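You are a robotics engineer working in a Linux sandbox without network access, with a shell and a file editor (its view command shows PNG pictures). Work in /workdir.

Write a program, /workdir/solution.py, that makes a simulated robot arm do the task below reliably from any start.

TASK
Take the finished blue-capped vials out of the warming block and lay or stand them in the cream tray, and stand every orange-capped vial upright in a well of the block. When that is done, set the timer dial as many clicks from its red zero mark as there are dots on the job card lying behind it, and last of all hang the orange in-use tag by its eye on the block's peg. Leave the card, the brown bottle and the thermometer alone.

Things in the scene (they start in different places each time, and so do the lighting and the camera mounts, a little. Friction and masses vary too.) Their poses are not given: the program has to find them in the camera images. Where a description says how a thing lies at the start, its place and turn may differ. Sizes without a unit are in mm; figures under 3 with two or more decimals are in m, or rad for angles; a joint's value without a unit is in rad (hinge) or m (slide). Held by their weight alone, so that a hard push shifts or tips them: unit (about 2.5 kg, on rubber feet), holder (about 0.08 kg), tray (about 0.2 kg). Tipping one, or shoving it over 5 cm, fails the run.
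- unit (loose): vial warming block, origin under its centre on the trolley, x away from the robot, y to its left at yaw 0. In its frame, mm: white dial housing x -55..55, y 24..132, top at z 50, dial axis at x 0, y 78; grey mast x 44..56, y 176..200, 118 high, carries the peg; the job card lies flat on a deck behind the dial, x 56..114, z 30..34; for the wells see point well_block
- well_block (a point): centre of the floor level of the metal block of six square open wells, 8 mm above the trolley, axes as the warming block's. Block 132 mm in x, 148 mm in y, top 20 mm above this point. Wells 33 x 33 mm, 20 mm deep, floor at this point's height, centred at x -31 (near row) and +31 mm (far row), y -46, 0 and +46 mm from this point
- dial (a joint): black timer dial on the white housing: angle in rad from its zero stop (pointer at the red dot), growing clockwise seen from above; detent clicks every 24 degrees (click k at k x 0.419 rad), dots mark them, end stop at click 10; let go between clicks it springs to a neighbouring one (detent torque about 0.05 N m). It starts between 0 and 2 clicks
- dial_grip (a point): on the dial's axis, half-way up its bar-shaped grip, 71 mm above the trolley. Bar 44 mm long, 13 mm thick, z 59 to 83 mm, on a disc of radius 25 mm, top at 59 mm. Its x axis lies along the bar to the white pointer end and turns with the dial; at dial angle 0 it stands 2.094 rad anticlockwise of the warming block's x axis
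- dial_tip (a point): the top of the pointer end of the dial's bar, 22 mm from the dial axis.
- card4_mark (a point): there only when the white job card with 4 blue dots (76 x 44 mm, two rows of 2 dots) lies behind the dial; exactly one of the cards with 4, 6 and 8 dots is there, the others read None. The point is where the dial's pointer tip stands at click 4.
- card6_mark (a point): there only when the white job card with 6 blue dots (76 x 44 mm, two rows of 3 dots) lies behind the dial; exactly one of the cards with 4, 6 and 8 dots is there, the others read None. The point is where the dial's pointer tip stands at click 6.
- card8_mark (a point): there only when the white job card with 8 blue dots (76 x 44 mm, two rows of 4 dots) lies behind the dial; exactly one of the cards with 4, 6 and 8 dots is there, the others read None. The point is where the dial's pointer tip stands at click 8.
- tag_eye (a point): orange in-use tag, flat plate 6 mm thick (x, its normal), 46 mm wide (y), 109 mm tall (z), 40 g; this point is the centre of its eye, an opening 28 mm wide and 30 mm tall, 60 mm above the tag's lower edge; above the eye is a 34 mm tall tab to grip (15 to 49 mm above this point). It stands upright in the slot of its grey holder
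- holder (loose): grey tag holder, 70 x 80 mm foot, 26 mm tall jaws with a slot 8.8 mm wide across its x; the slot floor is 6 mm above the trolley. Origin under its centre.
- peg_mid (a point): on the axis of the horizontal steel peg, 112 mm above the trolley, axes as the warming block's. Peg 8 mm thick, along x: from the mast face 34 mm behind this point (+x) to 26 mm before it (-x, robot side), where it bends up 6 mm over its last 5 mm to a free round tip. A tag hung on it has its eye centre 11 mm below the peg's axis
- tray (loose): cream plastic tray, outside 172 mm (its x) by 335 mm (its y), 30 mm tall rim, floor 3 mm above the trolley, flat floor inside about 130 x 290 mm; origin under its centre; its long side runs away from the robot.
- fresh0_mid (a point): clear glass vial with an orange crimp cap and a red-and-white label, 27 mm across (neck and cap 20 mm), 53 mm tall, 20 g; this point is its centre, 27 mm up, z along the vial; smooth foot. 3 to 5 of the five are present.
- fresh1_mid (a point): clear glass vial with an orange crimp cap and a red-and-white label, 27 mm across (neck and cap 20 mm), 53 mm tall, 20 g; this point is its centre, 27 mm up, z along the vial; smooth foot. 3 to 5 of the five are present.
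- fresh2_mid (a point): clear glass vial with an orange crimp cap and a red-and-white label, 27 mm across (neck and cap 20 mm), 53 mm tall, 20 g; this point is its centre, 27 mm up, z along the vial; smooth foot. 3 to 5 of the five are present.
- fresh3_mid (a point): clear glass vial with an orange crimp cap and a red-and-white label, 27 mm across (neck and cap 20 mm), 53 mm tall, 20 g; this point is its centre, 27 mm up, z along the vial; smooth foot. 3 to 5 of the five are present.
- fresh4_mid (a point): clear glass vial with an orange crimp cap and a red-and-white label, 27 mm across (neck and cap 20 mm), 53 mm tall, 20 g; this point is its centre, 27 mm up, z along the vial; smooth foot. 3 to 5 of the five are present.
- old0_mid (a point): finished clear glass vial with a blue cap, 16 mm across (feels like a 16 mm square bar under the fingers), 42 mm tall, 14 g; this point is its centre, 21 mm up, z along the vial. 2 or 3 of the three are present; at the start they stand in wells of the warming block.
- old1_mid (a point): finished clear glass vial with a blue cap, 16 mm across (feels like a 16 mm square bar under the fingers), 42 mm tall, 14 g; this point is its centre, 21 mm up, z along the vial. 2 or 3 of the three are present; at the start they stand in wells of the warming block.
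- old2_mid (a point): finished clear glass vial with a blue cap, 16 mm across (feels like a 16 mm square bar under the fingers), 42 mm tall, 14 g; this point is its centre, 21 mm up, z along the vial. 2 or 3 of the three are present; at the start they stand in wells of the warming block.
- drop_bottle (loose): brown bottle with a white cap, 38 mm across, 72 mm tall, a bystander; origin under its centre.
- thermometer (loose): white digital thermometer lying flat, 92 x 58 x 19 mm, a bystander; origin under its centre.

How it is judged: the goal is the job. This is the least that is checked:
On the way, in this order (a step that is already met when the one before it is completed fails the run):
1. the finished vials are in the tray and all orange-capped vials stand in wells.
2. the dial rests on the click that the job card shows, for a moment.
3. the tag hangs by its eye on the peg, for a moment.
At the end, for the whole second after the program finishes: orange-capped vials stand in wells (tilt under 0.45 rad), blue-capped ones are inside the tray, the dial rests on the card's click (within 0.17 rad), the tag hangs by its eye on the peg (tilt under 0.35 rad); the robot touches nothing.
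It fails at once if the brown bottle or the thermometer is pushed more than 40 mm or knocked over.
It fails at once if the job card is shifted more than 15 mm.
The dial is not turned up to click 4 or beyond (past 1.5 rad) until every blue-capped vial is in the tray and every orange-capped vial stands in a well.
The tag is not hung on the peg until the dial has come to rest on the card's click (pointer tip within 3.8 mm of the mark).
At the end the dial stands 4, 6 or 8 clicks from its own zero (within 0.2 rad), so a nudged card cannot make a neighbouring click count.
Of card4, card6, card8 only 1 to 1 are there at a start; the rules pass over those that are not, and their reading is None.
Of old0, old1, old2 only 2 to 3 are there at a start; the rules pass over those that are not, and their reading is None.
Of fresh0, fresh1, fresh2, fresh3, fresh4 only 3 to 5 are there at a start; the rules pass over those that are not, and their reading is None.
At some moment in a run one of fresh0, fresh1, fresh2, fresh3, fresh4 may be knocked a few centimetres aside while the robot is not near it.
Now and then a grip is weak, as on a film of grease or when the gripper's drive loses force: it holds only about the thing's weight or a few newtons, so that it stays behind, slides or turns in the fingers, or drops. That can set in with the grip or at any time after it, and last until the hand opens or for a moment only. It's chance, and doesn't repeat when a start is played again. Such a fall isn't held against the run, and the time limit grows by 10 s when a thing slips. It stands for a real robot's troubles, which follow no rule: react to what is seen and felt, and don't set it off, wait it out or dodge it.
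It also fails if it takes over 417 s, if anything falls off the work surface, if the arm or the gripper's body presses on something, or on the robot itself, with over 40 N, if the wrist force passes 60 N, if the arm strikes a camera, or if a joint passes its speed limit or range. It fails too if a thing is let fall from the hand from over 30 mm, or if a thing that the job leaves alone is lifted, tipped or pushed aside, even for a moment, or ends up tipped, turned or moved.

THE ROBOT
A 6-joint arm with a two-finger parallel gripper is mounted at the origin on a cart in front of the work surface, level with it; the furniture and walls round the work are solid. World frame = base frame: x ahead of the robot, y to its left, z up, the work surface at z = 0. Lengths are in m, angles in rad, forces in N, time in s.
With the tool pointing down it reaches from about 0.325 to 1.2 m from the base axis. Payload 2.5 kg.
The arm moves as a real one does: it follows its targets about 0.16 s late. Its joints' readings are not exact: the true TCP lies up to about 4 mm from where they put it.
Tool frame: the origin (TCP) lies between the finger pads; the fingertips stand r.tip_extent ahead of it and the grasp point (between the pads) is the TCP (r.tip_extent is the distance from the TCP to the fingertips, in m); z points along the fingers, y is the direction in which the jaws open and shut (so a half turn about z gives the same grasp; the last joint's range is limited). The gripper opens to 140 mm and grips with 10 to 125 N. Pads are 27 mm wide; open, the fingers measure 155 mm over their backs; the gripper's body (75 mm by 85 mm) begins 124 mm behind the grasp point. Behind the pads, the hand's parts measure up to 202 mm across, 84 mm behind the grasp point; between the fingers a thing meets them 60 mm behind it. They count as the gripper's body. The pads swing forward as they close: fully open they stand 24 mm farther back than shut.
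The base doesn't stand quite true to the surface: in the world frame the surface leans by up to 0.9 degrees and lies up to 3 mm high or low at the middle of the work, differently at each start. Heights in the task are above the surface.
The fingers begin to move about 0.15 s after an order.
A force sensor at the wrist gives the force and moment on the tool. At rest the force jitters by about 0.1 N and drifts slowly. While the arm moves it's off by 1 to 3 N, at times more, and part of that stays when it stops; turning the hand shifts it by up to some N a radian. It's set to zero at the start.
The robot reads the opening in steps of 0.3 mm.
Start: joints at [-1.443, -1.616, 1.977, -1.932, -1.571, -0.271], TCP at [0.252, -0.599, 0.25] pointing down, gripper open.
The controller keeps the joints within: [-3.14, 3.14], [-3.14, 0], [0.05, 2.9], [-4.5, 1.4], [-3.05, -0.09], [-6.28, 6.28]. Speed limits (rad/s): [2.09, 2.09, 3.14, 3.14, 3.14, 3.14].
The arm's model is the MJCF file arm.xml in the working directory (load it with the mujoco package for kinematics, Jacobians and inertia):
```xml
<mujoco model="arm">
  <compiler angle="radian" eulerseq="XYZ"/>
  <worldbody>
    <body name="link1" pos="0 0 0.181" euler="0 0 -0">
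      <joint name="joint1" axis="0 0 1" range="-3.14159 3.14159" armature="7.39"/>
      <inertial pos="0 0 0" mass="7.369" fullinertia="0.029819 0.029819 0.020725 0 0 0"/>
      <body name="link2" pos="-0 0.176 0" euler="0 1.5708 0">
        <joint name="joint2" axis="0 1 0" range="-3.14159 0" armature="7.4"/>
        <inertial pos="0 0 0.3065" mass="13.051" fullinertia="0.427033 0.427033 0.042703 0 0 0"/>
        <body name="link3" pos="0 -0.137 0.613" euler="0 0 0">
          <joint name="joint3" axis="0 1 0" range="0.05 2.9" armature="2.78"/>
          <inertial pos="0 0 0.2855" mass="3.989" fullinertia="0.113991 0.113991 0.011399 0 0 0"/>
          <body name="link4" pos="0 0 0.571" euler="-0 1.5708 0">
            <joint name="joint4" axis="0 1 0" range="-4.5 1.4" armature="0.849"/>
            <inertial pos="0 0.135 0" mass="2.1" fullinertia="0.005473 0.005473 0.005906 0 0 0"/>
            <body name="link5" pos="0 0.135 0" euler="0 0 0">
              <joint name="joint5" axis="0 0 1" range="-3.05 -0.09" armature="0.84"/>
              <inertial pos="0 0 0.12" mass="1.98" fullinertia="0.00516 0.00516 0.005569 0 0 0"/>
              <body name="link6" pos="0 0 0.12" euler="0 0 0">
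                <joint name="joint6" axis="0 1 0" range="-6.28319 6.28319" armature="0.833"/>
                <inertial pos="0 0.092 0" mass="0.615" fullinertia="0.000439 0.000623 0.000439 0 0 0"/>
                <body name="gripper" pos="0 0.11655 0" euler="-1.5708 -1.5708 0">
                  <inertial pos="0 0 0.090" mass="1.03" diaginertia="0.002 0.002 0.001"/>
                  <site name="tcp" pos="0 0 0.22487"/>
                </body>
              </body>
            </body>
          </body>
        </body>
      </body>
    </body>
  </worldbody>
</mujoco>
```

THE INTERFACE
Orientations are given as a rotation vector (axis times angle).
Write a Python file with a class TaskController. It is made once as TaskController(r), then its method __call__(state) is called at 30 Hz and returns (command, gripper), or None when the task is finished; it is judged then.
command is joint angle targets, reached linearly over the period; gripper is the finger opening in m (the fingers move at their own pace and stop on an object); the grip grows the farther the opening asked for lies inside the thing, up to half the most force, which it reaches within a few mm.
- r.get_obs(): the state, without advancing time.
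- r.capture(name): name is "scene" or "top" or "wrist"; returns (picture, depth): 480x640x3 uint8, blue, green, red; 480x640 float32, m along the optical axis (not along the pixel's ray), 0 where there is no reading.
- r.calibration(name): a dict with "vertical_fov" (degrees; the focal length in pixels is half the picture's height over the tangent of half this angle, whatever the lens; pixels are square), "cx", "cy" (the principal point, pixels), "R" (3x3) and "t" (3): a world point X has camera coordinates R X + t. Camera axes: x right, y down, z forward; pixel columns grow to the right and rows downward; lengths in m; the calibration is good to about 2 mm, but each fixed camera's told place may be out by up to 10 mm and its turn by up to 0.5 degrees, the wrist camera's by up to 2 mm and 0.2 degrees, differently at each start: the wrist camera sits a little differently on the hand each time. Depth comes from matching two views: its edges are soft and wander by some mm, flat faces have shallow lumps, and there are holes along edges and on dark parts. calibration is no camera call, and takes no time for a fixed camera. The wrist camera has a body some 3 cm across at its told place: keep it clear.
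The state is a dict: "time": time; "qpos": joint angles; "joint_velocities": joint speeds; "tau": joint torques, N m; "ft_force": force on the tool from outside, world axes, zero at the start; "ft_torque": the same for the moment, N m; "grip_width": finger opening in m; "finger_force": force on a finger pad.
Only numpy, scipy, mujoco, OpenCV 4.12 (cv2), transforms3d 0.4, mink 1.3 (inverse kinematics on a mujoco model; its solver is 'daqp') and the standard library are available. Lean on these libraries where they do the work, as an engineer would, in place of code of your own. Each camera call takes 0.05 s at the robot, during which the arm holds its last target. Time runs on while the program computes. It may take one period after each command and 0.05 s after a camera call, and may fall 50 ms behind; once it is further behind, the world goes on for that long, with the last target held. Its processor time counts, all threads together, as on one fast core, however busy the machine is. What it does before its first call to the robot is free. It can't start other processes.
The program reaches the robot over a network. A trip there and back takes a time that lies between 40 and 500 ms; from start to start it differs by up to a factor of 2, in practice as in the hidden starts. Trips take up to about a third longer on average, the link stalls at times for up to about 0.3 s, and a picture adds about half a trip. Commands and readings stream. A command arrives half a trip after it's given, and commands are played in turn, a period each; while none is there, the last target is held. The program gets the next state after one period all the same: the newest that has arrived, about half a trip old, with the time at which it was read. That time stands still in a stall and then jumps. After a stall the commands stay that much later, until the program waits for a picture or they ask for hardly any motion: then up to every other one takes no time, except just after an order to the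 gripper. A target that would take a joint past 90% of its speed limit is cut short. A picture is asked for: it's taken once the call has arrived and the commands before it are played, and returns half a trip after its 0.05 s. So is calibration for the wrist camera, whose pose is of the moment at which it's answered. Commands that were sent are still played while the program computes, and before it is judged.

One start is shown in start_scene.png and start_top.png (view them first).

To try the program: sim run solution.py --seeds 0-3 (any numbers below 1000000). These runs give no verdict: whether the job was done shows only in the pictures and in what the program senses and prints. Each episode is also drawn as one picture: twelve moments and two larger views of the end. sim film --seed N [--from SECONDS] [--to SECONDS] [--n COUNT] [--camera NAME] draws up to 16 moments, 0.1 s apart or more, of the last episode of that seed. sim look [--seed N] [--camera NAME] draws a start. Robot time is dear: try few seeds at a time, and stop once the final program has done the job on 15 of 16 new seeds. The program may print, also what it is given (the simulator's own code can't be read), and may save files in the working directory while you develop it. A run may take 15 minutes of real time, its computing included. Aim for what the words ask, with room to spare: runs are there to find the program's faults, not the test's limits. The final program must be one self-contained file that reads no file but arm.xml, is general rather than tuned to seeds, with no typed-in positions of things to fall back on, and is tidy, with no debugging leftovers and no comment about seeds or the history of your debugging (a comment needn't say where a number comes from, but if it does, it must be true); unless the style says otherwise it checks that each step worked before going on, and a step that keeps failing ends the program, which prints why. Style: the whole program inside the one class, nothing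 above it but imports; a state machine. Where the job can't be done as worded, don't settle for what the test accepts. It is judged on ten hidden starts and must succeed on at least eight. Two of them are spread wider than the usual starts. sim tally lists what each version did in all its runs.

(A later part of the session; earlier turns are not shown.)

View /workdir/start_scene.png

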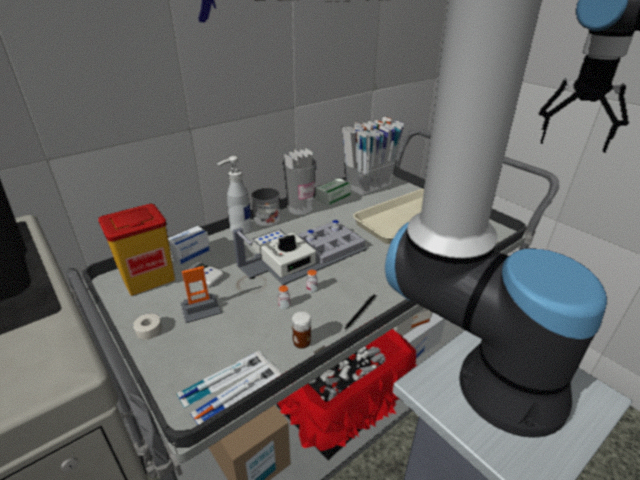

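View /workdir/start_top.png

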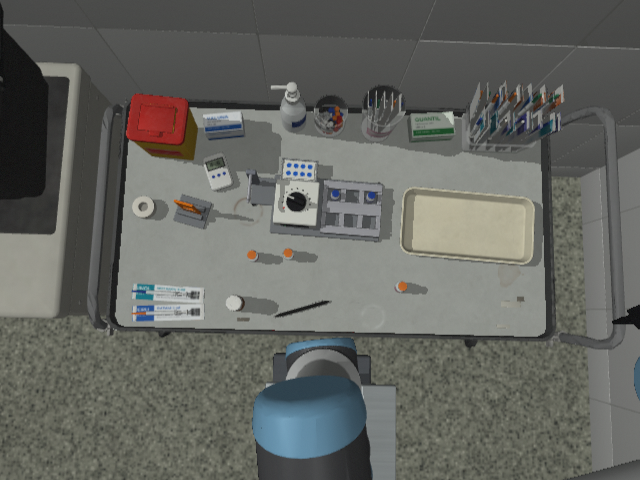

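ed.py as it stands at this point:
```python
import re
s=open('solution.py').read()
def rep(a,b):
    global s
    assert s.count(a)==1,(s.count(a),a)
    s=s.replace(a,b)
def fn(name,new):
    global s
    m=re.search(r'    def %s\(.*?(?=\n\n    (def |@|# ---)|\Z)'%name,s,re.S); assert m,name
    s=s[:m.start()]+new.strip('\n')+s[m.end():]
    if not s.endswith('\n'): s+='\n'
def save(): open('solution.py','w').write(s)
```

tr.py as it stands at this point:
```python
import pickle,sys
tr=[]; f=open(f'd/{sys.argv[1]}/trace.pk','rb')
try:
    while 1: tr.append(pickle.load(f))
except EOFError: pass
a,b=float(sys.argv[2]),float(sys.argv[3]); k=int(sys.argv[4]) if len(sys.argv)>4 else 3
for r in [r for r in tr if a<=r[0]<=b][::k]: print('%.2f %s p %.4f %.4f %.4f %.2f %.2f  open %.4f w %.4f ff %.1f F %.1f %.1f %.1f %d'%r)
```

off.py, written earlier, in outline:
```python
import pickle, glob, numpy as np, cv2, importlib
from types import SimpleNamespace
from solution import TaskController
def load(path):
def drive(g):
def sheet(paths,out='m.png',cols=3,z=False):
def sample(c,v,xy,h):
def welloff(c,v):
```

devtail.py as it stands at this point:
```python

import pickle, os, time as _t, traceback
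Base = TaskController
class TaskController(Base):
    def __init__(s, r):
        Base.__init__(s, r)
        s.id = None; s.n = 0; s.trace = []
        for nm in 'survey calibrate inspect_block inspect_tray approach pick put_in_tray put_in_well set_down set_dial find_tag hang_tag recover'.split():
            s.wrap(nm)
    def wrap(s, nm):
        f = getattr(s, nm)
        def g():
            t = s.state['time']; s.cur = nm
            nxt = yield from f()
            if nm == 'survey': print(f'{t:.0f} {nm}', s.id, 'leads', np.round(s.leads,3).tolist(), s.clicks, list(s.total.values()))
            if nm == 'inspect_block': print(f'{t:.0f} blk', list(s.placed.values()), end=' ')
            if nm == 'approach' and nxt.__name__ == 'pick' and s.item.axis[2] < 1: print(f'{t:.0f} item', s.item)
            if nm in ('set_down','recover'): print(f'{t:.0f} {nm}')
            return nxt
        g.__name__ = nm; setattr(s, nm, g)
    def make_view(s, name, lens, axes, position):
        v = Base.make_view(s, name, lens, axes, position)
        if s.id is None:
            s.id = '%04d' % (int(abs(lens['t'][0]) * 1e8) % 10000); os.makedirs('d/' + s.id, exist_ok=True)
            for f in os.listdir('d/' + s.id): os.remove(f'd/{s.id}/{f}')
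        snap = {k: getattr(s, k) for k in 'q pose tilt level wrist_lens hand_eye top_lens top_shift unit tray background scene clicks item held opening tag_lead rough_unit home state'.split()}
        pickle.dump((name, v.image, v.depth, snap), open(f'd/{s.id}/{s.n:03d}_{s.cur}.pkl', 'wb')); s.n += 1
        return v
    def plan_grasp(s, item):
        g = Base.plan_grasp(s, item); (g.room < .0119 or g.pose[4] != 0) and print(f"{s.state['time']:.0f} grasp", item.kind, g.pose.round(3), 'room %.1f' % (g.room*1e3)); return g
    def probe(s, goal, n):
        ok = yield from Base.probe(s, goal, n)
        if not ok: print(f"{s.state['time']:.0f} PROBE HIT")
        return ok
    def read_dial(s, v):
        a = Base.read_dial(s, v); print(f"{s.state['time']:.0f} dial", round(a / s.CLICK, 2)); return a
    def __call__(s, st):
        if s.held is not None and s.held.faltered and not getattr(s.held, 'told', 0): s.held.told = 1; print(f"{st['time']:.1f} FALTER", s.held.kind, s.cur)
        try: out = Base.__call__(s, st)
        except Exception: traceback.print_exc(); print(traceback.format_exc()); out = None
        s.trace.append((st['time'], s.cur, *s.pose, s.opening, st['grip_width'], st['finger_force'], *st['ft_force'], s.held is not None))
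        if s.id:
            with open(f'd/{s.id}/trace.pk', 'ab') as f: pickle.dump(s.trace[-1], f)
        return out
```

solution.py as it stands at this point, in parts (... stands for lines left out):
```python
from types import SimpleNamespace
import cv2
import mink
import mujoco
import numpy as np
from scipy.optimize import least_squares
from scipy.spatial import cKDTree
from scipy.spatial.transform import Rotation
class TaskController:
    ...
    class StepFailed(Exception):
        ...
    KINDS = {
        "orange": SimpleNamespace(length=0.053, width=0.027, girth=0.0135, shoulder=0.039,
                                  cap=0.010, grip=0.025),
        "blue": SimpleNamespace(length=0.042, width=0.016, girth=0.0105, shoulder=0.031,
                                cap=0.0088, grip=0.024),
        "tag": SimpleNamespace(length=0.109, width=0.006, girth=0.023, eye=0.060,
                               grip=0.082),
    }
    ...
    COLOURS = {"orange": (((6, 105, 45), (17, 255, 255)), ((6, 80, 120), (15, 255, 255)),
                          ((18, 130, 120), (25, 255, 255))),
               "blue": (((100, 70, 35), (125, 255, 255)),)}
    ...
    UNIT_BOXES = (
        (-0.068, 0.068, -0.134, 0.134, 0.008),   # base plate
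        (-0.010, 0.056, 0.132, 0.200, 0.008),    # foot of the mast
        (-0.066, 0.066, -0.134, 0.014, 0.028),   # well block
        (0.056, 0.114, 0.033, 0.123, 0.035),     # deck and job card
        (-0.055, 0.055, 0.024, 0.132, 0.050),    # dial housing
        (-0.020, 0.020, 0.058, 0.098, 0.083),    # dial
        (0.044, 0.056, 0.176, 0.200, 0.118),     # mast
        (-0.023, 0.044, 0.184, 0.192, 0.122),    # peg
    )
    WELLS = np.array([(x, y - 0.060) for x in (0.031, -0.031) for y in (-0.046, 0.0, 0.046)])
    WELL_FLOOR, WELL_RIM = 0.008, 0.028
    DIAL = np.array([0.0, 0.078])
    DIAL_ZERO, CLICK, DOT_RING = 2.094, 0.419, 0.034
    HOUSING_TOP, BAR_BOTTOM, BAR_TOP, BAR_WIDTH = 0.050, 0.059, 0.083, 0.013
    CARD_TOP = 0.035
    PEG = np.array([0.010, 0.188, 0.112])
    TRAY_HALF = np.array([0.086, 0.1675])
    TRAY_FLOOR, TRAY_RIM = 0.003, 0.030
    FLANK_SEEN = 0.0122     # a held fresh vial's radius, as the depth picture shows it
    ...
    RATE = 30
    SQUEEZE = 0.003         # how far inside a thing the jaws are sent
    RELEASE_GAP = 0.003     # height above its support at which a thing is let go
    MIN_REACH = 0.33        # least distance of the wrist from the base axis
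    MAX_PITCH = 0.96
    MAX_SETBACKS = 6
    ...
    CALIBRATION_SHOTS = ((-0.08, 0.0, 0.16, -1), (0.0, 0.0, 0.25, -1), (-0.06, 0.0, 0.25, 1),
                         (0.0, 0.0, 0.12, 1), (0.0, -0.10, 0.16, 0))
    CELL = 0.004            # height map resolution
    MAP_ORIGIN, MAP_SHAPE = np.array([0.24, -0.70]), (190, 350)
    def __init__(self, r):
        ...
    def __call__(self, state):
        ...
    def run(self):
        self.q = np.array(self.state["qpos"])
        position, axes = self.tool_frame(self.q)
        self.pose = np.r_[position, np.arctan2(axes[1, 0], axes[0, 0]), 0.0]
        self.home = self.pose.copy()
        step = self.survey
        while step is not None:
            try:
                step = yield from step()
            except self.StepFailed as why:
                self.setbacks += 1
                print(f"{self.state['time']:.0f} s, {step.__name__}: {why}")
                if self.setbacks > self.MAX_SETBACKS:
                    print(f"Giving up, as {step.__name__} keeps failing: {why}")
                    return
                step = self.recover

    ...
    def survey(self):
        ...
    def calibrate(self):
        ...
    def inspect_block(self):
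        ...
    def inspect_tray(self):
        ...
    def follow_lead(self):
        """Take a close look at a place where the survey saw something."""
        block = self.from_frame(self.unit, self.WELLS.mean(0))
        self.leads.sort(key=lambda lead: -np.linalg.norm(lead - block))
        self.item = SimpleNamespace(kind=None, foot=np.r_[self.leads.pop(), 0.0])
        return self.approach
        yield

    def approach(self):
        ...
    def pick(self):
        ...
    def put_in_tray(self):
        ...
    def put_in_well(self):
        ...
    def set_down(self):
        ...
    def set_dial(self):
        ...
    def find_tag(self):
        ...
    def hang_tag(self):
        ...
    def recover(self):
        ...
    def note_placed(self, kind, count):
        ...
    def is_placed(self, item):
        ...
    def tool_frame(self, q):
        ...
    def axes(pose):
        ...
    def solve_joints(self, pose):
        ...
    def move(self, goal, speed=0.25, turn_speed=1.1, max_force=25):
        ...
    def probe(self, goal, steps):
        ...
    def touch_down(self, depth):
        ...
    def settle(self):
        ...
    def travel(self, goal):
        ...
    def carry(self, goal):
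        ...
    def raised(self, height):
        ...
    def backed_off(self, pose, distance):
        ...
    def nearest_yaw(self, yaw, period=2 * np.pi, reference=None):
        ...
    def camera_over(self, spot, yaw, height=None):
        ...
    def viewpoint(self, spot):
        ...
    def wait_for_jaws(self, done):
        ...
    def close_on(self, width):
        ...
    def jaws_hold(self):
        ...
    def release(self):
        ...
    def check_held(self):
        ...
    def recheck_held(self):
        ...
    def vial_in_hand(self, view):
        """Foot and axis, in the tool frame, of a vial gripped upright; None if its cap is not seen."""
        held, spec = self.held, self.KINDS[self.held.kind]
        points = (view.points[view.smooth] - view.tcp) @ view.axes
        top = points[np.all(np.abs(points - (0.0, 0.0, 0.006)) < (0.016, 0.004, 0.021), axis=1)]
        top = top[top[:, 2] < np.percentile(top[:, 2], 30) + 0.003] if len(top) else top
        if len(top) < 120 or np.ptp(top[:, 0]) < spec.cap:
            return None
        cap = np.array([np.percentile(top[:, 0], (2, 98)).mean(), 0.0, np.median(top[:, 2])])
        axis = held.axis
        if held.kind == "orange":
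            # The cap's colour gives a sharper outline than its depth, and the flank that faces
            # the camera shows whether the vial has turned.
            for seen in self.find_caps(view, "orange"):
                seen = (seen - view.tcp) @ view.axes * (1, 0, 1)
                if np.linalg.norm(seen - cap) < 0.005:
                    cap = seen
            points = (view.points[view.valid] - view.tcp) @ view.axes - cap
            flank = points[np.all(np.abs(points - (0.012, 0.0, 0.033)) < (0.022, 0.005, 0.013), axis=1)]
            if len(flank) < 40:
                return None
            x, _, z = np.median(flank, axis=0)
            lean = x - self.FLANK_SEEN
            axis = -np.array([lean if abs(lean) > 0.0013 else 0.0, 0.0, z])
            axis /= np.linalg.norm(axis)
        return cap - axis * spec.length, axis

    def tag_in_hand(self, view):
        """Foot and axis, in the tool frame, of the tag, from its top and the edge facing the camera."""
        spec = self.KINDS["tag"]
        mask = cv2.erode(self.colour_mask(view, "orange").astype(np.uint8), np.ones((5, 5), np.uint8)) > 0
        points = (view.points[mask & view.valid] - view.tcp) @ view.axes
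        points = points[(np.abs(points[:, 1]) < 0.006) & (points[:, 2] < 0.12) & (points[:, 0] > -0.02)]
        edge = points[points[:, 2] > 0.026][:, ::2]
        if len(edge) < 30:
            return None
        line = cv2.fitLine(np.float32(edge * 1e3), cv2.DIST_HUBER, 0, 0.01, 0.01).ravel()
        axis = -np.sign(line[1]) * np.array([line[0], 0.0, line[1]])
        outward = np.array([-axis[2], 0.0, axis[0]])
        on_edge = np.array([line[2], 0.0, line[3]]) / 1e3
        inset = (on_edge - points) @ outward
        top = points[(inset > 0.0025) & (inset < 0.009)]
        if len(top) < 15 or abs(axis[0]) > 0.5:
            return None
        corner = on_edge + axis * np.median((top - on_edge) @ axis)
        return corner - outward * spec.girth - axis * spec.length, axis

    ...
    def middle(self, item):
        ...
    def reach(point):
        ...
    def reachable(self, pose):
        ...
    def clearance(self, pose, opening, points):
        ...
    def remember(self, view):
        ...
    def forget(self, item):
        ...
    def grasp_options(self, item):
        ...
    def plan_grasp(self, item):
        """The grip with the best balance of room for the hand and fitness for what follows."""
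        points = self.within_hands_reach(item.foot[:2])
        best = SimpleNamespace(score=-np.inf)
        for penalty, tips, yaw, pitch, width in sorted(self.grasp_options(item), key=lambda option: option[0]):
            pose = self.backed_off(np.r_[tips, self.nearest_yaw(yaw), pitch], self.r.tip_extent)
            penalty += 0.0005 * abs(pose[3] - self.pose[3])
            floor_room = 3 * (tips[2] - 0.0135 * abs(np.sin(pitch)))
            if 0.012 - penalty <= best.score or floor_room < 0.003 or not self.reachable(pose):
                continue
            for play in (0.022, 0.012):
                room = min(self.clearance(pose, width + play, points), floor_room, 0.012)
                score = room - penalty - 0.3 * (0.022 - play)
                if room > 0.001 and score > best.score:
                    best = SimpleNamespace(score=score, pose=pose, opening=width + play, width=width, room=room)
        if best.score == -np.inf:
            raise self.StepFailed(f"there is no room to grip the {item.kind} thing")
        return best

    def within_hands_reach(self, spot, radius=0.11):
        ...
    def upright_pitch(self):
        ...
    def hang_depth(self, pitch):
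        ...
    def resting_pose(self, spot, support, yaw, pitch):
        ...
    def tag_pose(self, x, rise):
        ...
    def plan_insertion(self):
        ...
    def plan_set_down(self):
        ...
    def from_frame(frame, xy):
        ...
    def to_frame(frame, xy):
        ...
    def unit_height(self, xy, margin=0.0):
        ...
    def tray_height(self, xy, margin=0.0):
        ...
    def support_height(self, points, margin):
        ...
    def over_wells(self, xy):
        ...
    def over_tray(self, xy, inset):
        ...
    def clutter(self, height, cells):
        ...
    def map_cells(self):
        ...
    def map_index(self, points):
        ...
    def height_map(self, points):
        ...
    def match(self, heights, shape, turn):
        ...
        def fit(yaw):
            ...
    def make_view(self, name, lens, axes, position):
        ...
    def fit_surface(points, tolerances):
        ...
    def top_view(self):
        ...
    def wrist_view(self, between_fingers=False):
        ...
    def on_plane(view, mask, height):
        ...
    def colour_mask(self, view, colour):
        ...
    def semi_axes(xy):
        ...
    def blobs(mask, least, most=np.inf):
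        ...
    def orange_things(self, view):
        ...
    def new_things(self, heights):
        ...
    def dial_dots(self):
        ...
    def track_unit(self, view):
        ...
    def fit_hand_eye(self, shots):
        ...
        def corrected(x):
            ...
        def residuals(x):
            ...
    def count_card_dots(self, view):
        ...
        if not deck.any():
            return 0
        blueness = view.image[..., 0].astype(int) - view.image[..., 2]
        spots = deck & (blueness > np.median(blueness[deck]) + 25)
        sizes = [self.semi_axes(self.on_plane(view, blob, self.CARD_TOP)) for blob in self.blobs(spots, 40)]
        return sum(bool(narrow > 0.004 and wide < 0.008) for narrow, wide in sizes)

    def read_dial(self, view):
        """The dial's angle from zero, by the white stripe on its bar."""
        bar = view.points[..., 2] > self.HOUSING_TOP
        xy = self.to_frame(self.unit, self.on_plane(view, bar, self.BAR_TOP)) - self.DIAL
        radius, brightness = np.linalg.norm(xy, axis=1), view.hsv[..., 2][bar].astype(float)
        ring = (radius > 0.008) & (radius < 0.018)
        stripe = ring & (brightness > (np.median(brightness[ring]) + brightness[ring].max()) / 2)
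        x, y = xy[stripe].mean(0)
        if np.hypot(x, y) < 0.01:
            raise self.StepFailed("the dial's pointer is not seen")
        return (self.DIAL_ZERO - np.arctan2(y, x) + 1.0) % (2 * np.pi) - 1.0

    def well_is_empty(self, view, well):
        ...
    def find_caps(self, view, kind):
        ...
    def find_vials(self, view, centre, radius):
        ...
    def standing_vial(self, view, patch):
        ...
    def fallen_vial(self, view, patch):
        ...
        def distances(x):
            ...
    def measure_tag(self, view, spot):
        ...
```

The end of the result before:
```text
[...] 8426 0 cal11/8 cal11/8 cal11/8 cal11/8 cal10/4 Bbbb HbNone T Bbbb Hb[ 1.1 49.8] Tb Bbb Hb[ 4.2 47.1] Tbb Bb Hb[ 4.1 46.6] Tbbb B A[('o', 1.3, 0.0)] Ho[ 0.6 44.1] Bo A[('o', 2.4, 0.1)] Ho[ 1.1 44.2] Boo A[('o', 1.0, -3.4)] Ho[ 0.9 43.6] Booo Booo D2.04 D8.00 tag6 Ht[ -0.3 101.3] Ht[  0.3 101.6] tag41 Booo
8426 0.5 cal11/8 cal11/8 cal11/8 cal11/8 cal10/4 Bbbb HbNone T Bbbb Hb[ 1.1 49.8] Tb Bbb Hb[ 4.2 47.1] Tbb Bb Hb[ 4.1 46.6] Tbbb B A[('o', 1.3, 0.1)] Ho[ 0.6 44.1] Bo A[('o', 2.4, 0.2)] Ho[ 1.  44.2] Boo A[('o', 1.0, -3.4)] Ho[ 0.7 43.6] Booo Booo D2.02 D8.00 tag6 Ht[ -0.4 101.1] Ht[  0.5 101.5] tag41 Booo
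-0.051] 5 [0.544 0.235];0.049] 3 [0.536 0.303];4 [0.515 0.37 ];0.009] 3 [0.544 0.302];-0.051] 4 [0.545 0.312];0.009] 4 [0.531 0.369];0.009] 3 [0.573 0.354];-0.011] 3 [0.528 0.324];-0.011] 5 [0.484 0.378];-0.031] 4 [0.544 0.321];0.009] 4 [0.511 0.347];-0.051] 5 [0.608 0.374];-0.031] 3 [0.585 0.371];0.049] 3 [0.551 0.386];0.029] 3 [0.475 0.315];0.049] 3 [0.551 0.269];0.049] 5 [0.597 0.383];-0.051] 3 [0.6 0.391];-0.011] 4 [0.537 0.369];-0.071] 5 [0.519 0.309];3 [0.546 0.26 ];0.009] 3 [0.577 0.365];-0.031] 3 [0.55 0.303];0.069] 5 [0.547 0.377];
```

```bash
cd /workdir; python - <<'E'
import ed,re
from ed import rep,fn,save
rep('''        mask = cv2.erode(self.colour_mask(view, "orange").astype(np.uint8), np.ones((5, 5), np.uint8)) > 0
        points = (view.points[mask & view.valid] - view.tcp) @ view.axes
        points = points[(np.abs(points[:, 1]) < 0.006) & (points[:, 2] < 0.12) & (points[:, 0] > -0.02)]
        edge = points[points[:, 2] > 0.026][:, ::2]
        if len(edge) < 30:''','''        points = (view.points[view.valid] - view.tcp) @ view.axes
        points = points[np.all(np.abs(points - (0.025, 0.0, 0.03)) < (0.035, 0.0022, 0.055), axis=1)]
        edge = points[points[:, 2] > 0.028][:, ::2]
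        if len(edge) < 60:''')
ed.s=re.sub(r'\n +(if [^\n]*: )?print\("(tag|flat tag|cal|inhand)"[^\n]*','',ed.s)
rep('''            except self.StepFailed as why:
                self.setbacks += 1''','''            except (self.StepFailed, ValueError) as why:    # ValueError: a picture too poor to fit
                self.setbacks += 1''')
rep('''        self.item = SimpleNamespace(kind=None, foot=np.r_[self.leads.pop(), 0.0])
        return self.approach
        yield
''','''        self.item = SimpleNamespace(kind=None, foot=np.r_[self.leads.pop(), 0.0])
        return (yield from self.approach())
''')
rep(", width=width, room=room)",", width=width)")
save()
s=open('devtail.py').read()
s=s.replace("(g.room < .0119 or g.pose[4] != 0) and print","(g.score < .006 or g.pose[4] != 0) and print").replace("'room %.1f' % (g.room*1e3)","'score %.1f' % (g.score*1e3)").replace("if nm == 'approach' and nxt","if nm == 'approach' and nxt")
s=s.replace("    def read_dial","""    def check_held(s):
        f = s.held.foot
        yield from Base.check_held(s)
        if abs(s.held.foot - f)[2] > .002 or (s.held.plumb and abs(s.held.axis[0]) > .04): print('inhand', ((s.held.foot - f) * 1e3).round(1), s.held.axis.round(2))
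    def read_dial""")
open('devtail.py','w').write(s)
E
python glare.py | grep -o 'Ht[^]]*]\|HtNone' | tr '\n' ' '
cat > chaos.py <<'E'

Dev = TaskController
class TaskController(Dev):
    rng = None; last = None; at = 1e9; drops = 0
    def __call__(s, st):
        out = Dev.__call__(s, st)
        if out is None: return None
        if s.rng is None and s.id: s.rng = np.random.default_rng(int(s.id))
        if s.held is not None and s.held is not s.last:
            s.last = s.held
            s.at = st['time'] + s.rng.uniform(1.8, 4.5) if s.drops < 4 and s.rng.random() < .55 else 1e9
        if s.at <= st['time'] < s.at + .5:
            if s.held is not None and not getattr(s.held, 'dropped', 0):
                s.held.dropped = 1; s.drops += 1; print(f"{st['time']:.1f} DROP", s.held.kind, s.pose.round(3))
            return out[0], out[1] + .007
        return out
E
cat solution.py devtail.py chaos.py > dev2.py; sim run dev2.py --seeds 110-112
```

```text
Ht[ -0.8 102.4] Ht[ -0.6 102.4] Ht[ -0.8 102.4] Ht[ -0.6 102.4] Ht[ -1.1 101.5] Ht[ -0.7 106.1] Ht[ -1.1 101.5] Ht[ -0.7 106.1] Ht[ -4.2 102.3] Ht[ -1.4 102.5] Ht[ -4.2 102.3] Ht[ -1.4 102.5] Ht[ -2.6 101.4] Ht[ -2.5 101.3] Ht[ -2.6 101.4] Ht[ -2.5 101.3] Ht[  0.4 127.8] Ht[ -2.1 100.8] Ht[ -0.7 101.4] Ht[  0.4 127.8] Ht[ -2.1 100.8] Ht[ -0.7 101.4] Ht[ -0.5 100.9] Ht[ -1. 101.] Ht[ -0.5 100.9] Ht[ -1. 101.] seed 110: ran (270.99 s, 1.18 s of it while the program computed)
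  peaks (forces smoothed over 0.04 s; joint_speed as a share of its limit): {'wrist_N': 54.31, 'joint_speed': 0.69}
  printed:
    0 survey 4945 leads [[0.449, 0.282], [0.413, 0.186], [0.419, 0.084], [0.409, -0.004], [0.401, -0.123]] None [5, 0]
    17 blk [0, 0] 27.0 DROP blue [ 0.555 -0.254  0.069 -1.582  0.   ]
    27.4 FALTER blue put_in_tray
    34 blk [0, 1] 42.1 FALTER blue put_in_tray
    42.6 DROP blue [ 0.602 -0.205  0.107 -1.514  0.   ]
    44 s, put_in_tray: the thing slipped out of the fingers
    44 recover
    45 survey 4945 leads [[0.467, 0.287], [0.43, 0.191], [0.437, 0.09], [0.426, 0.001], [0.418, -0.118], [0.619, 0.038]] 8 [5, 2]
    50 blk [0, 2] 69 blk [1, 2] 88 blk [2, 2] 98.5 DROP orange [ 0.491 -0.008  0.075  1.709  0.   ]
    99.0 FALTER orange put_in_well
    100 s, put_in_well: the thing slipped out of the fingers
    100 recover
    101 survey 4945 leads [[0.467, 0.287], [0.438, 0.242], [0.519, -0.074], [0.62, 0.038]] 8 [5, 2]
    106 blk [2, 2] 109 item namespace(kind='orange', foot=array([ 0.50431846, -0.04634007,  0.01345441]), axis=array([ 0.2325953 , -0.97223188, -0.02577976]))
    111 grasp orange [ 0.512 -0.079  0.033 -1.336 -0.648] score 0.9
    117.9 DROP orange [ 0.512 -0.079  0.093 -1.336 -0.366]
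    118.3 FALTER orange set_down
    119 s, set_down: the thing slipped out of the fingers
    119 recover
    121 survey 4945 leads [[0.467, 0.287], [0.438, 0.242], [0.523, -0.1]] 8 [5, 2]
    124 blk [2, 2] 127 item namespace(kind='orange', foot=array([ 0.52879691, -0.07725933,  0.01315378]), axis=array([-0.40514773, -0.91424647, -0.00295139]))
    129 grasp orange [ 0.516 -0.107  0.027  1.154  0.787] score 9.9
    135 set_down
    159 blk [3, 2] 168.7 FALTER orange pick
    169 s, pick: the thing slipped out of the fingers
    169 recover
    171 survey 4945 leads [[0.467, 0.287], [0.439, 0.242]] 8 [5, 2]
    176 blk [3, 2] 198 blk [4, 2] 218 blk [5, 2] 221 survey 4945 leads [] 8 [5, 2]
    224 blk [5, 2] 230 dial -0.02
    245 dial 8.0
    Done: vials changed, timer set, tag hung.
    266 blk [5, 2] 
seed 111: stopped at 41.86 s: the force at the wrist passed 60 N (41.86 s, 0.74 s of it while the program computed)
  peaks (forces smoothed over 0.04 s; joint_speed as a share of its limit): {'wrist_N': 60.75, 'joint_speed': 0.7}
  printed:
    0 survey 6807 leads [[0.426, -0.113], [0.429, 0.177], [0.396, -0.163]] None [3, 0]
    14 blk [0, 0] 22.0 DROP blue [ 0.59   0.006  0.092 -1.451  0.   ]
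    22.4 FALTER blue put_in_tray
    23 s, put_in_tray: the thing slipped out of the fingers
    23 recover
    25 survey 6807 leads [[0.426, -0.102], [0.429, 0.189], [0.376, -0.219]] 4 [3, 2]
    30 blk [0, 0] 40.8 DROP blue [ 0.509 -0.263  0.064  1.6    0.   ]
    41.2 FALTER blue put_in_tray
seed 112: ran (241.81 s, 1.48 s of it while the program computed)
  peaks (forces smoothed over 0.04 s; joint_speed as a share of its limit): {'wrist_N': 55.65, 'joint_speed': 0.68}
  printed:
    0 survey 6158 leads [[0.47, 0.256], [0.461, -0.076], [0.425, -0.024]] None [3, 0]
    17 blk [0, 0] 26.1 DROP blue [ 0.527 -0.259  0.089  1.54   0.   ]
    26.4 FALTER blue put_in_tray
    27 s, put_in_tray: the thing slipped out of the fingers
    27 recover
    28 survey 6158 leads [[0.466, 0.248], [0.456, -0.084], [0.42, -0.032]] 8 [3, 2]
    35 blk [0, 1] 43.8 DROP blue [ 0.528 -0.304  0.093 -1.596  0.   ]
    44.3 FALTER blue put_in_tray
    50 blk [0, 2] 67 blk [1, 2] 84 blk [2, 2] 105 blk [3, 2] 107 survey 6158 leads [] 8 [3, 2]
    111 blk [3, 2] 117 dial 1.02
    128 dial 8.04
    133.4 FALTER tag pick
    137 s, pick: the grip is too weak to carry the thing
    137 recover
    138 survey 6158 leads [] 8 [3, 2]
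    153.9 DROP tag [ 0.51   0.208  0.156 -1.483  0.   ]
    154.3 FALTER tag hang_tag
    155 s, hang_tag: the thing slipped out of the fingers
    155 recover
    157 survey 6158 leads [] 8 [3, 2]
    165 grasp tag [ 0.424  0.183  0.022 -2.963 -0.   ] score -8.1
    171 s, pick: met 40 N on the way
    171 recover
    173 survey 6158 leads [] 8 [3, 2]
    182 grasp tag [ 0.424  0.182  0.022 -2.963 -0.   ] score -7.5
    189 s, pick: met 26 N on the way
    189 recover
    190 survey 6158 leads [] 8 [3, 2]
    199 grasp tag [ 0.424  0.182  0.022 -2.962 -0.   ] score -7.3
    206 s, pick: met 36 N on the way
    206 recover
    207 survey 6158 leads [] 8 [3, 2]
    216 grasp tag [ 0.424  0.182  0.022 -2.963 -0.   ] score -7.5
    223 s, pick: met 40 N on the way
    223 recover
    224 survey 6158 leads [] 8 [3, 2]
    234 grasp tag [ 0.424  0.182  0.022 -2.963 -0.   ] score -7.1
    240 s, pick: met 41 N on the way
    Giving up, as pick keeps failing: met 41 N on the way
seed 110 drawn, picture: /workdir/pics/film_45_110.png
seed 111 drawn, picture: /workdir/pics/film_45_111.png
seed 112 drawn, picture: /workdir/pics/film_45_112.png
3 run
```

```bash
cd /workdir; big(){ python tr.py $1 $2 $3 1 | awk '{f=sqrt($(NF-3)^2+$(NF-2)^2+$(NF-1)^2); if (f>14) print}' | awk 'NR%3==1'; }; big 4945 0 300; echo; python tr.py 4945 26.5 31 4; echo; python tr.py 6807 39.5 42 3; echo; python tr.py 6158 168 171.5 3; python -c "
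from off import *
a=sorted(glob.glob('d/6158/*find_tag.pkl')); b=sorted(glob.glob('d/4945/*approach.pkl')); print(b); sheet([a[2],a[3],b[3],b[4]],cols=2)"
```

View /workdir/m.png

```text
28.20 put_in_tray p 0.5548 -0.2543 0.0535 -1.58 0.00  open 0.0130 w 0.0145 ff 33.1 F -2.7 1.6 35.7 1
28.31 put_in_tray p 0.5548 -0.2543 0.0535 -1.58 0.00  open 0.0130 w 0.0142 ff 30.9 F -4.4 3.0 50.6 1
28.40 put_in_tray p 0.5548 -0.2543 0.0535 -1.58 0.00  open 0.0130 w 0.0142 ff 31.2 F -3.5 3.3 51.8 1
28.50 put_in_tray p 0.5548 -0.2543 0.0535 -1.58 0.00  open 0.0130 w 0.0142 ff 31.4 F -4.7 3.7 53.7 1
28.61 put_in_tray p 0.5548 -0.2543 0.0535 -1.58 0.00  open 0.0130 w 0.0142 ff 31.5 F -5.1 3.8 54.1 1
28.70 put_in_tray p 0.5548 -0.2543 0.0535 -1.58 0.00  open 0.0130 w 0.0142 ff 31.5 F -5.0 3.8 54.1 1
28.81 put_in_tray p 0.5548 -0.2543 0.0535 -1.58 0.00  open 0.0130 w 0.0142 ff 31.5 F -5.1 3.8 54.1 1
28.91 put_in_tray p 0.5548 -0.2543 0.0535 -1.58 0.00  open 0.0130 w 0.0142 ff 31.5 F -5.1 3.8 54.1 1
28.99 put_in_tray p 0.5548 -0.2543 0.0535 -1.58 0.00  open 0.0130 w 0.0142 ff 31.5 F -5.1 3.8 54.2 1
29.10 put_in_tray p 0.5548 -0.2543 0.0535 -1.58 0.00  open 0.0130 w 0.0142 ff 31.5 F -5.1 3.8 54.1 1
29.21 put_in_tray p 0.5548 -0.2543 0.0535 -1.58 0.00  open 0.0130 w 0.0142 ff 31.5 F -5.1 3.8 54.2 1
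29.28 put_in_tray p 0.5548 -0.2543 0.0535 -1.58 0.00  open 0.0130 w 0.0142 ff 31.5 F -5.0 3.8 54.2 1
29.40 put_in_tray p 0.5548 -0.2543 0.0535 -1.58 0.00  open 0.0130 w 0.0142 ff 31.5 F -5.1 3.8 54.2 1
29.49 put_in_tray p 0.5548 -0.2543 0.0535 -1.58 0.00  open 0.0130 w 0.0142 ff 31.5 F -5.1 3.9 54.2 1
29.61 put_in_tray p 0.5548 -0.2543 0.0535 -1.58 0.00  open 0.0130 w 0.0142 ff 31.5 F -5.0 3.8 54.2 1
29.70 put_in_tray p 0.5548 -0.2543 0.0535 -1.58 0.00  open 0.0130 w 0.0142 ff 31.5 F -5.1 3.8 54.2 1
29.81 put_in_tray p 0.5548 -0.2543 0.0535 -1.58 0.00  open 0.0282 w 0.0142 ff 31.5 F -5.1 3.8 54.0 0
29.87 put_in_tray p 0.5548 -0.2543 0.0535 -1.58 0.00  open 0.0282 w 0.0142 ff 31.5 F -5.1 3.8 54.2 0
30.00 put_in_tray p 0.5548 -0.2543 0.0535 -1.58 0.00  open 0.0282 w 0.0142 ff 31.5 F -5.0 3.8 54.2 0
30.11 put_in_tray p 0.5548 -0.2543 0.0535 -1.58 0.00  open 0.0282 w 0.0142 ff 31.5 F -5.0 3.8 54.2 0

26.50 put_in_tray p 0.5548 -0.2563 0.0865 -1.58 0.00  open 0.0130 w 0.0148 ff 46.5 F -1.1 -0.2 -0.0 1
26.62 put_in_tray p 0.5548 -0.2545 0.0703 -1.58 0.00  open 0.0130 w 0.0148 ff 46.5 F -1.1 -0.2 -0.0 1
26.76 put_in_tray p 0.5548 -0.2543 0.0685 -1.58 0.00  open 0.0130 w 0.0148 ff 46.5 F -1.1 -0.1 0.7 1
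26.87 put_in_tray p 0.5548 -0.2543 0.0685 -1.58 0.00  open 0.0130 w 0.0148 ff 46.5 F 0.1 -1.5 1.1 1
27.04 put_in_tray p 0.5548 -0.2543 0.0685 -1.58 0.00  open 0.0130 w 0.0148 ff 46.5 F 0.2 -0.6 -1.3 1
27.18 put_in_tray p 0.5548 -0.2543 0.0685 -1.58 0.00  open 0.0130 w 0.0148 ff 46.5 F -0.7 -0.2 -0.6 1
27.31 put_in_tray p 0.5548 -0.2543 0.0685 -1.58 0.00  open 0.0130 w 0.0148 ff 46.5 F -0.9 -0.3 -0.0 1
27.44 put_in_tray p 0.5548 -0.2543 0.0654 -1.58 0.00  open 0.0130 w 0.0199 ff 0.2 F -0.9 -0.3 -0.1 1
27.57 put_in_tray p 0.5548 -0.2543 0.0583 -1.58 0.00  open 0.0130 w 0.0199 ff 0.0 F -0.9 -0.3 0.1 1
27.57 put_in_tray p 0.5548 -0.2543 0.0538 -1.58 0.00  open 0.0130 w 0.0199 ff 0.0 F -0.9 -0.3 0.1 1
27.82 put_in_tray p 0.5548 -0.2543 0.0535 -1.58 0.00  open 0.0130 w 0.0199 ff 0.0 F -0.9 -0.3 -0.6 1
27.98 put_in_tray p 0.5548 -0.2543 0.0535 -1.58 0.00  open 0.0130 w 0.0199 ff 0.0 F -0.6 -0.4 0.3 1
28.09 put_in_tray p 0.5548 -0.2543 0.0535 -1.58 0.00  open 0.0130 w 0.0199 ff 1.8 F -0.5 0.2 3.3 1
28.24 put_in_tray p 0.5548 -0.2543 0.0535 -1.58 0.00  open 0.0130 w 0.0142 ff 31.8 F -1.8 0.7 37.4 1
28.37 put_in_tray p 0.5548 -0.2543 0.0535 -1.58 0.00  open 0.0130 w 0.0142 ff 30.5 F -1.4 2.6 46.0 1
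28.50 put_in_tray p 0.5548 -0.2543 0.0535 -1.58 0.00  open 0.0130 w 0.0142 ff 31.4 F -4.7 3.7 53.7 1
28.63 put_in_tray p 0.5548 -0.2543 0.0535 -1.58 0.00  open 0.0130 w 0.0142 ff 31.5 F -5.1 3.7 54.0 1
28.75 put_in_tray p 0.5548 -0.2543 0.0535 -1.58 0.00  open 0.0130 w 0.0142 ff 31.5 F -5.0 3.9 54.2 1
28.91 put_in_tray p 0.5548 -0.2543 0.0535 -1.58 0.00  open 0.0130 w 0.0142 ff 31.5 F -5.1 3.8 54.1 1
29.05 put_in_tray p 0.5548 -0.2543 0.0535 -1.58 0.00  open 0.0130 w 0.0142 ff 31.5 F -5.1 3.8 54.1 1
29.18 put_in_tray p 0.5548 -0.2543 0.0535 -1.58 0.00  open 0.0130 w 0.0142 ff 31.5 F -5.1 3.9 54.1 1
29.28 put_in_tray p 0.5548 -0.2543 0.0535 -1.58 0.00  open 0.0130 w 0.0142 ff 31.5 F -5.0 3.8 54.2 1
29.44 put_in_tray p 0.5548 -0.2543 0.0535 -1.58 0.00  open 0.0130 w 0.0142 ff 31.5 F -5.1 3.7 54.1 1
29.57 put_in_tray p 0.5548 -0.2543 0.0535 -1.58 0.00  open 0.0130 w 0.0142 ff 31.5 F -5.1 3.7 54.2 1
29.70 put_in_tray p 0.5548 -0.2543 0.0535 -1.58 0.00  open 0.0130 w 0.0142 ff 31.5 F -5.1 3.8 54.2 1
29.84 put_in_tray p 0.5548 -0.2543 0.0535 -1.58 0.00  open 0.0282 w 0.0142 ff 31.5 F -5.1 3.8 54.1 0
29.98 put_in_tray p 0.5548 -0.2543 0.0535 -1.58 0.00  open 0.0282 w 0.0142 ff 31.5 F -5.1 3.8 54.1 0
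30.11 put_in_tray p 0.5548 -0.2543 0.0535 -1.58 0.00  open 0.0282 w 0.0142 ff 31.5 F -5.0 3.8 54.2 0
30.24 put_in_tray p 0.5548 -0.2543 0.0535 -1.58 0.00  open 0.0282 w 0.0259 ff 0.0 F -1.3 1.3 -1.0 0
30.38 put_in_tray p 0.5548 -0.2543 0.0535 -1.58 0.00  open 0.0282 w 0.0283 ff 0.0 F -0.8 -0.1 0.2 0
30.49 put_in_tray p 0.5548 -0.2543 0.0577 -1.58 0.00  open 0.0282 w 0.0283 ff 0.0 F -0.7 -0.2 0.2 0
30.62 put_in_tray p 0.5548 -0.2543 0.0797 -1.58 0.00  open 0.0282 w 0.0283 ff 0.0 F -0.8 -0.3 0.2 0
30.76 put_in_tray p 0.5548 -0.2543 0.0933 -1.58 0.00  open 0.0282 w 0.0283 ff 0.0 F -0.7 -0.3 -0.4 0
30.91 inspect_tray p 0.5548 -0.2543 0.0972 -1.58 0.00  open 0.0282 w 0.0283 ff 0.0 F -0.7 -0.2 -2.7 0

39.50 put_in_tray p 0.5090 -0.2626 0.1055 1.60 0.00  open 0.0130 w 0.0145 ff 41.3 F -2.1 -0.4 0.1 1
39.58 put_in_tray p 0.5090 -0.2626 0.1055 1.60 0.00  open 0.0130 w 0.0145 ff 41.3 F -1.7 0.2 0.2 1
39.71 put_in_tray p 0.5090 -0.2626 0.1055 1.60 0.00  open 0.0130 w 0.0145 ff 41.3 F -2.1 0.1 0.1 1
40.11 put_in_tray p 0.5090 -0.2627 0.1012 1.60 0.00  open 0.0130 w 0.0145 ff 41.3 F -2.1 0.1 0.1 1
40.21 put_in_tray p 0.5090 -0.2629 0.0893 1.60 0.00  open 0.0130 w 0.0145 ff 41.3 F -2.0 0.2 0.0 1
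40.30 put_in_tray p 0.5090 -0.2632 0.0740 1.60 0.00  open 0.0130 w 0.0145 ff 41.3 F -2.1 0.1 0.2 1
40.40 put_in_tray p 0.5090 -0.2633 0.0652 1.60 0.00  open 0.0130 w 0.0145 ff 41.3 F -2.0 -0.2 0.9 1
40.49 put_in_tray p 0.5090 -0.2634 0.0642 1.60 0.00  open 0.0130 w 0.0145 ff 41.3 F -2.3 0.9 0.7 1
40.61 put_in_tray p 0.5090 -0.2634 0.0642 1.60 0.00  open 0.0130 w 0.0145 ff 41.3 F -2.6 -0.5 0.5 1
40.71 put_in_tray p 0.5090 -0.2634 0.0642 1.60 0.00  open 0.0130 w 0.0145 ff 41.3 F -2.9 0.8 -1.1 1
40.81 put_in_tray p 0.5090 -0.2634 0.0642 1.60 0.00  open 0.0130 w 0.0145 ff 41.3 F -2.4 0.7 -0.9 1
40.91 put_in_tray p 0.5090 -0.2634 0.0642 1.60 0.00  open 0.0130 w 0.0145 ff 41.3 F -2.1 0.2 -0.2 1
41.01 put_in_tray p 0.5090 -0.2634 0.0642 1.60 0.00  open 0.0130 w 0.0145 ff 41.3 F -1.9 0.0 0.0 1
41.08 put_in_tray p 0.5090 -0.2634 0.0639 1.60 0.00  open 0.0130 w 0.0145 ff 41.3 F -2.2 -0.0 0.3 1
41.21 put_in_tray p 0.5090 -0.2634 0.0605 1.60 0.00  open 0.0130 w 0.0199 ff 0.0 F -2.0 0.1 0.4 1
41.29 put_in_tray p 0.5090 -0.2634 0.0548 1.60 0.00  open 0.0130 w 0.0199 ff 0.0 F -2.0 0.1 0.3 1
41.40 put_in_tray p 0.5090 -0.2634 0.0503 1.60 0.00  open 0.0130 w 0.0199 ff 0.0 F -1.9 0.3 0.3 1
41.49 put_in_tray p 0.5090 -0.2634 0.0492 1.60 0.00  open 0.0130 w 0.0199 ff 0.0 F -2.4 0.4 1.2 1
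41.61 put_in_tray p 0.5090 -0.2634 0.0492 1.60 0.00  open 0.0130 w 0.0199 ff 0.0 F -2.2 0.0 0.3 1
41.71 put_in_tray p 0.5090 -0.2634 0.0492 1.60 0.00  open 0.0130 w 0.0142 ff 34.3 F -7.5 5.7 53.5 1

168.03 pick p 0.4240 0.1825 0.0236 -2.96 0.00  open 0.0680 w 0.0681 ff 0.0 F -0.8 -0.4 -0.5 0
168.12 pick p 0.4240 0.1825 0.0236 -2.96 0.00  open 0.0680 w 0.0681 ff 0.0 F -0.4 -0.2 0.4 0
168.20 pick p 0.4240 0.1825 0.0236 -2.96 0.00  open 0.0680 w 0.0681 ff 0.0 F -0.3 -1.3 0.2 0
168.31 pick p 0.4240 0.1825 0.0236 -2.96 0.00  open 0.0680 w 0.0681 ff 0.0 F -0.2 -0.8 0.2 0
168.43 pick p 0.4240 0.1825 0.0235 -2.96 0.00  open 0.0680 w 0.0681 ff 0.0 F -0.3 -0.8 0.3 0
168.53 pick p 0.4240 0.1825 0.0233 -2.96 0.00  open 0.0680 w 0.0681 ff 0.0 F -0.3 -0.6 0.3 0
168.62 pick p 0.4240 0.1825 0.0230 -2.96 0.00  open 0.0680 w 0.0681 ff 0.0 F -0.3 -0.6 0.3 0
168.72 pick p 0.4240 0.1825 0.0228 -2.96 0.00  open 0.0680 w 0.0681 ff 0.0 F -0.2 -0.8 0.2 0
168.81 pick p 0.4240 0.1825 0.0226 -2.96 0.00  open 0.0680 w 0.0681 ff 0.0 F -0.4 -0.6 0.3 0
168.92 pick p 0.4240 0.1825 0.0224 -2.96 0.00  open 0.0680 w 0.0681 ff 0.0 F -0.1 -0.4 0.1 0
169.03 pick p 0.4240 0.1825 0.0222 -2.96 0.00  open 0.0680 w 0.0681 ff 0.0 F -0.3 -0.4 0.5 0
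169.12 pick p 0.4240 0.1825 0.0219 -2.96 0.00  open 0.0680 w 0.0681 ff 0.0 F -0.3 -0.6 0.3 0
169.22 pick p 0.4240 0.1825 0.0217 -2.96 0.00  open 0.0680 w 0.0681 ff 0.0 F -0.3 -0.8 0.1 0
169.32 pick p 0.4240 0.1825 0.0215 -2.96 0.00  open 0.0680 w 0.0681 ff 0.0 F -0.3 -0.4 0.3 0
169.43 pick p 0.4240 0.1825 0.0213 -2.96 0.00  open 0.0680 w 0.0681 ff 0.0 F -0.2 -0.6 0.4 0
169.53 pick p 0.4240 0.1825 0.0211 -2.96 0.00  open 0.0680 w 0.0681 ff 0.0 F -0.5 -0.6 0.2 0
169.60 pick p 0.4240 0.1825 0.0208 -2.96 0.00  open 0.0680 w 0.0681 ff 0.0 F -0.2 -0.6 0.3 0
169.72 pick p 0.4240 0.1825 0.0206 -2.96 0.00  open 0.0680 w 0.0681 ff 0.0 F -0.3 -0.6 0.4 0
169.82 pick p 0.4240 0.1825 0.0204 -2.96 0.00  open 0.0680 w 0.0681 ff 0.0 F -0.4 -0.5 0.2 0
169.93 pick p 0.4240 0.1825 0.0202 -2.96 0.00  open 0.0680 w 0.0681 ff 0.0 F -0.4 -0.6 0.4 0
169.99 pick p 0.4240 0.1825 0.0200 -2.96 0.00  open 0.0680 w 0.0681 ff 0.0 F -0.4 -0.7 0.1 0
170.12 pick p 0.4240 0.1825 0.0197 -2.96 0.00  open 0.0680 w 0.0681 ff 0.0 F -0.4 -0.6 0.1 0
170.20 pick p 0.4240 0.1825 0.0195 -2.96 0.00  open 0.0680 w 0.0681 ff 0.0 F -0.4 -0.5 0.1 0
170.32 pick p 0.4240 0.1825 0.0193 -2.96 0.00  open 0.0680 w 0.0681 ff 0.0 F -0.4 -0.8 0.3 0
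170.42 pick p 0.4240 0.1825 0.0191 -2.96 0.00  open 0.0680 w 0.0681 ff 0.0 F -0.4 -0.7 0.1 0
170.52 pick p 0.4240 0.1825 0.0189 -2.96 0.00  open 0.0680 w 0.0681 ff 0.0 F -0.4 -0.6 0.3 0
170.61 pick p 0.4240 0.1825 0.0186 -2.96 0.00  open 0.0680 w 0.0681 ff 0.0 F -0.5 -0.6 0.3 0
170.72 pick p 0.4240 0.1825 0.0184 -2.96 0.00  open 0.0680 w 0.0681 ff 0.0 F -0.2 -0.8 0.4 0
170.81 pick p 0.4240 0.1825 0.0182 -2.96 0.00  open 0.0680 w 0.0681 ff 0.0 F -0.4 -0.8 0.3 0
170.89 pick p 0.4240 0.1825 0.0180 -2.96 0.00  open 0.0680 w 0.0681 ff 0.0 F -0.4 -0.8 0.3 0
171.03 pick p 0.4240 0.1825 0.0179 -2.96 0.00  open 0.0680 w 0.0681 ff 1.8 F -1.8 -1.1 3.9 0
171.12 pick p 0.4240 0.1825 0.0186 -2.96 0.00  open 0.0680 w 0.0681 ff 9.0 F -9.4 -1.3 18.2 0
171.19 pick p 0.4240 0.1825 0.0196 -2.96 0.00  open 0.0680 w 0.0681 ff 13.6 F -14.1 -1.8 27.4 0
171.32 pick p 0.4240 0.1825 0.0197 -2.96 0.00  open 0.0680 w 0.0681 ff 22.1 F -23.1 -3.0 44.3 0
171.43 pick p 0.4240 0.1825 0.0201 -2.96 0.00  open 0.0680 w 0.0681 ff 11.9 F -13.2 -1.9 23.9 0
['d/4945/013_approach.pkl', 'd/4945/014_approach.pkl', 'd/4945/017_approach.pkl', 'd/4945/020_approach.pkl', 'd/4945/023_approach.pkl', 'd/4945/026_approach.pkl', 'd/4945/027_approach.pkl', 'd/4945/030_approach.pkl', 'd/4945/034_approach.pkl', 'd/4945/037_approach.pkl']
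```

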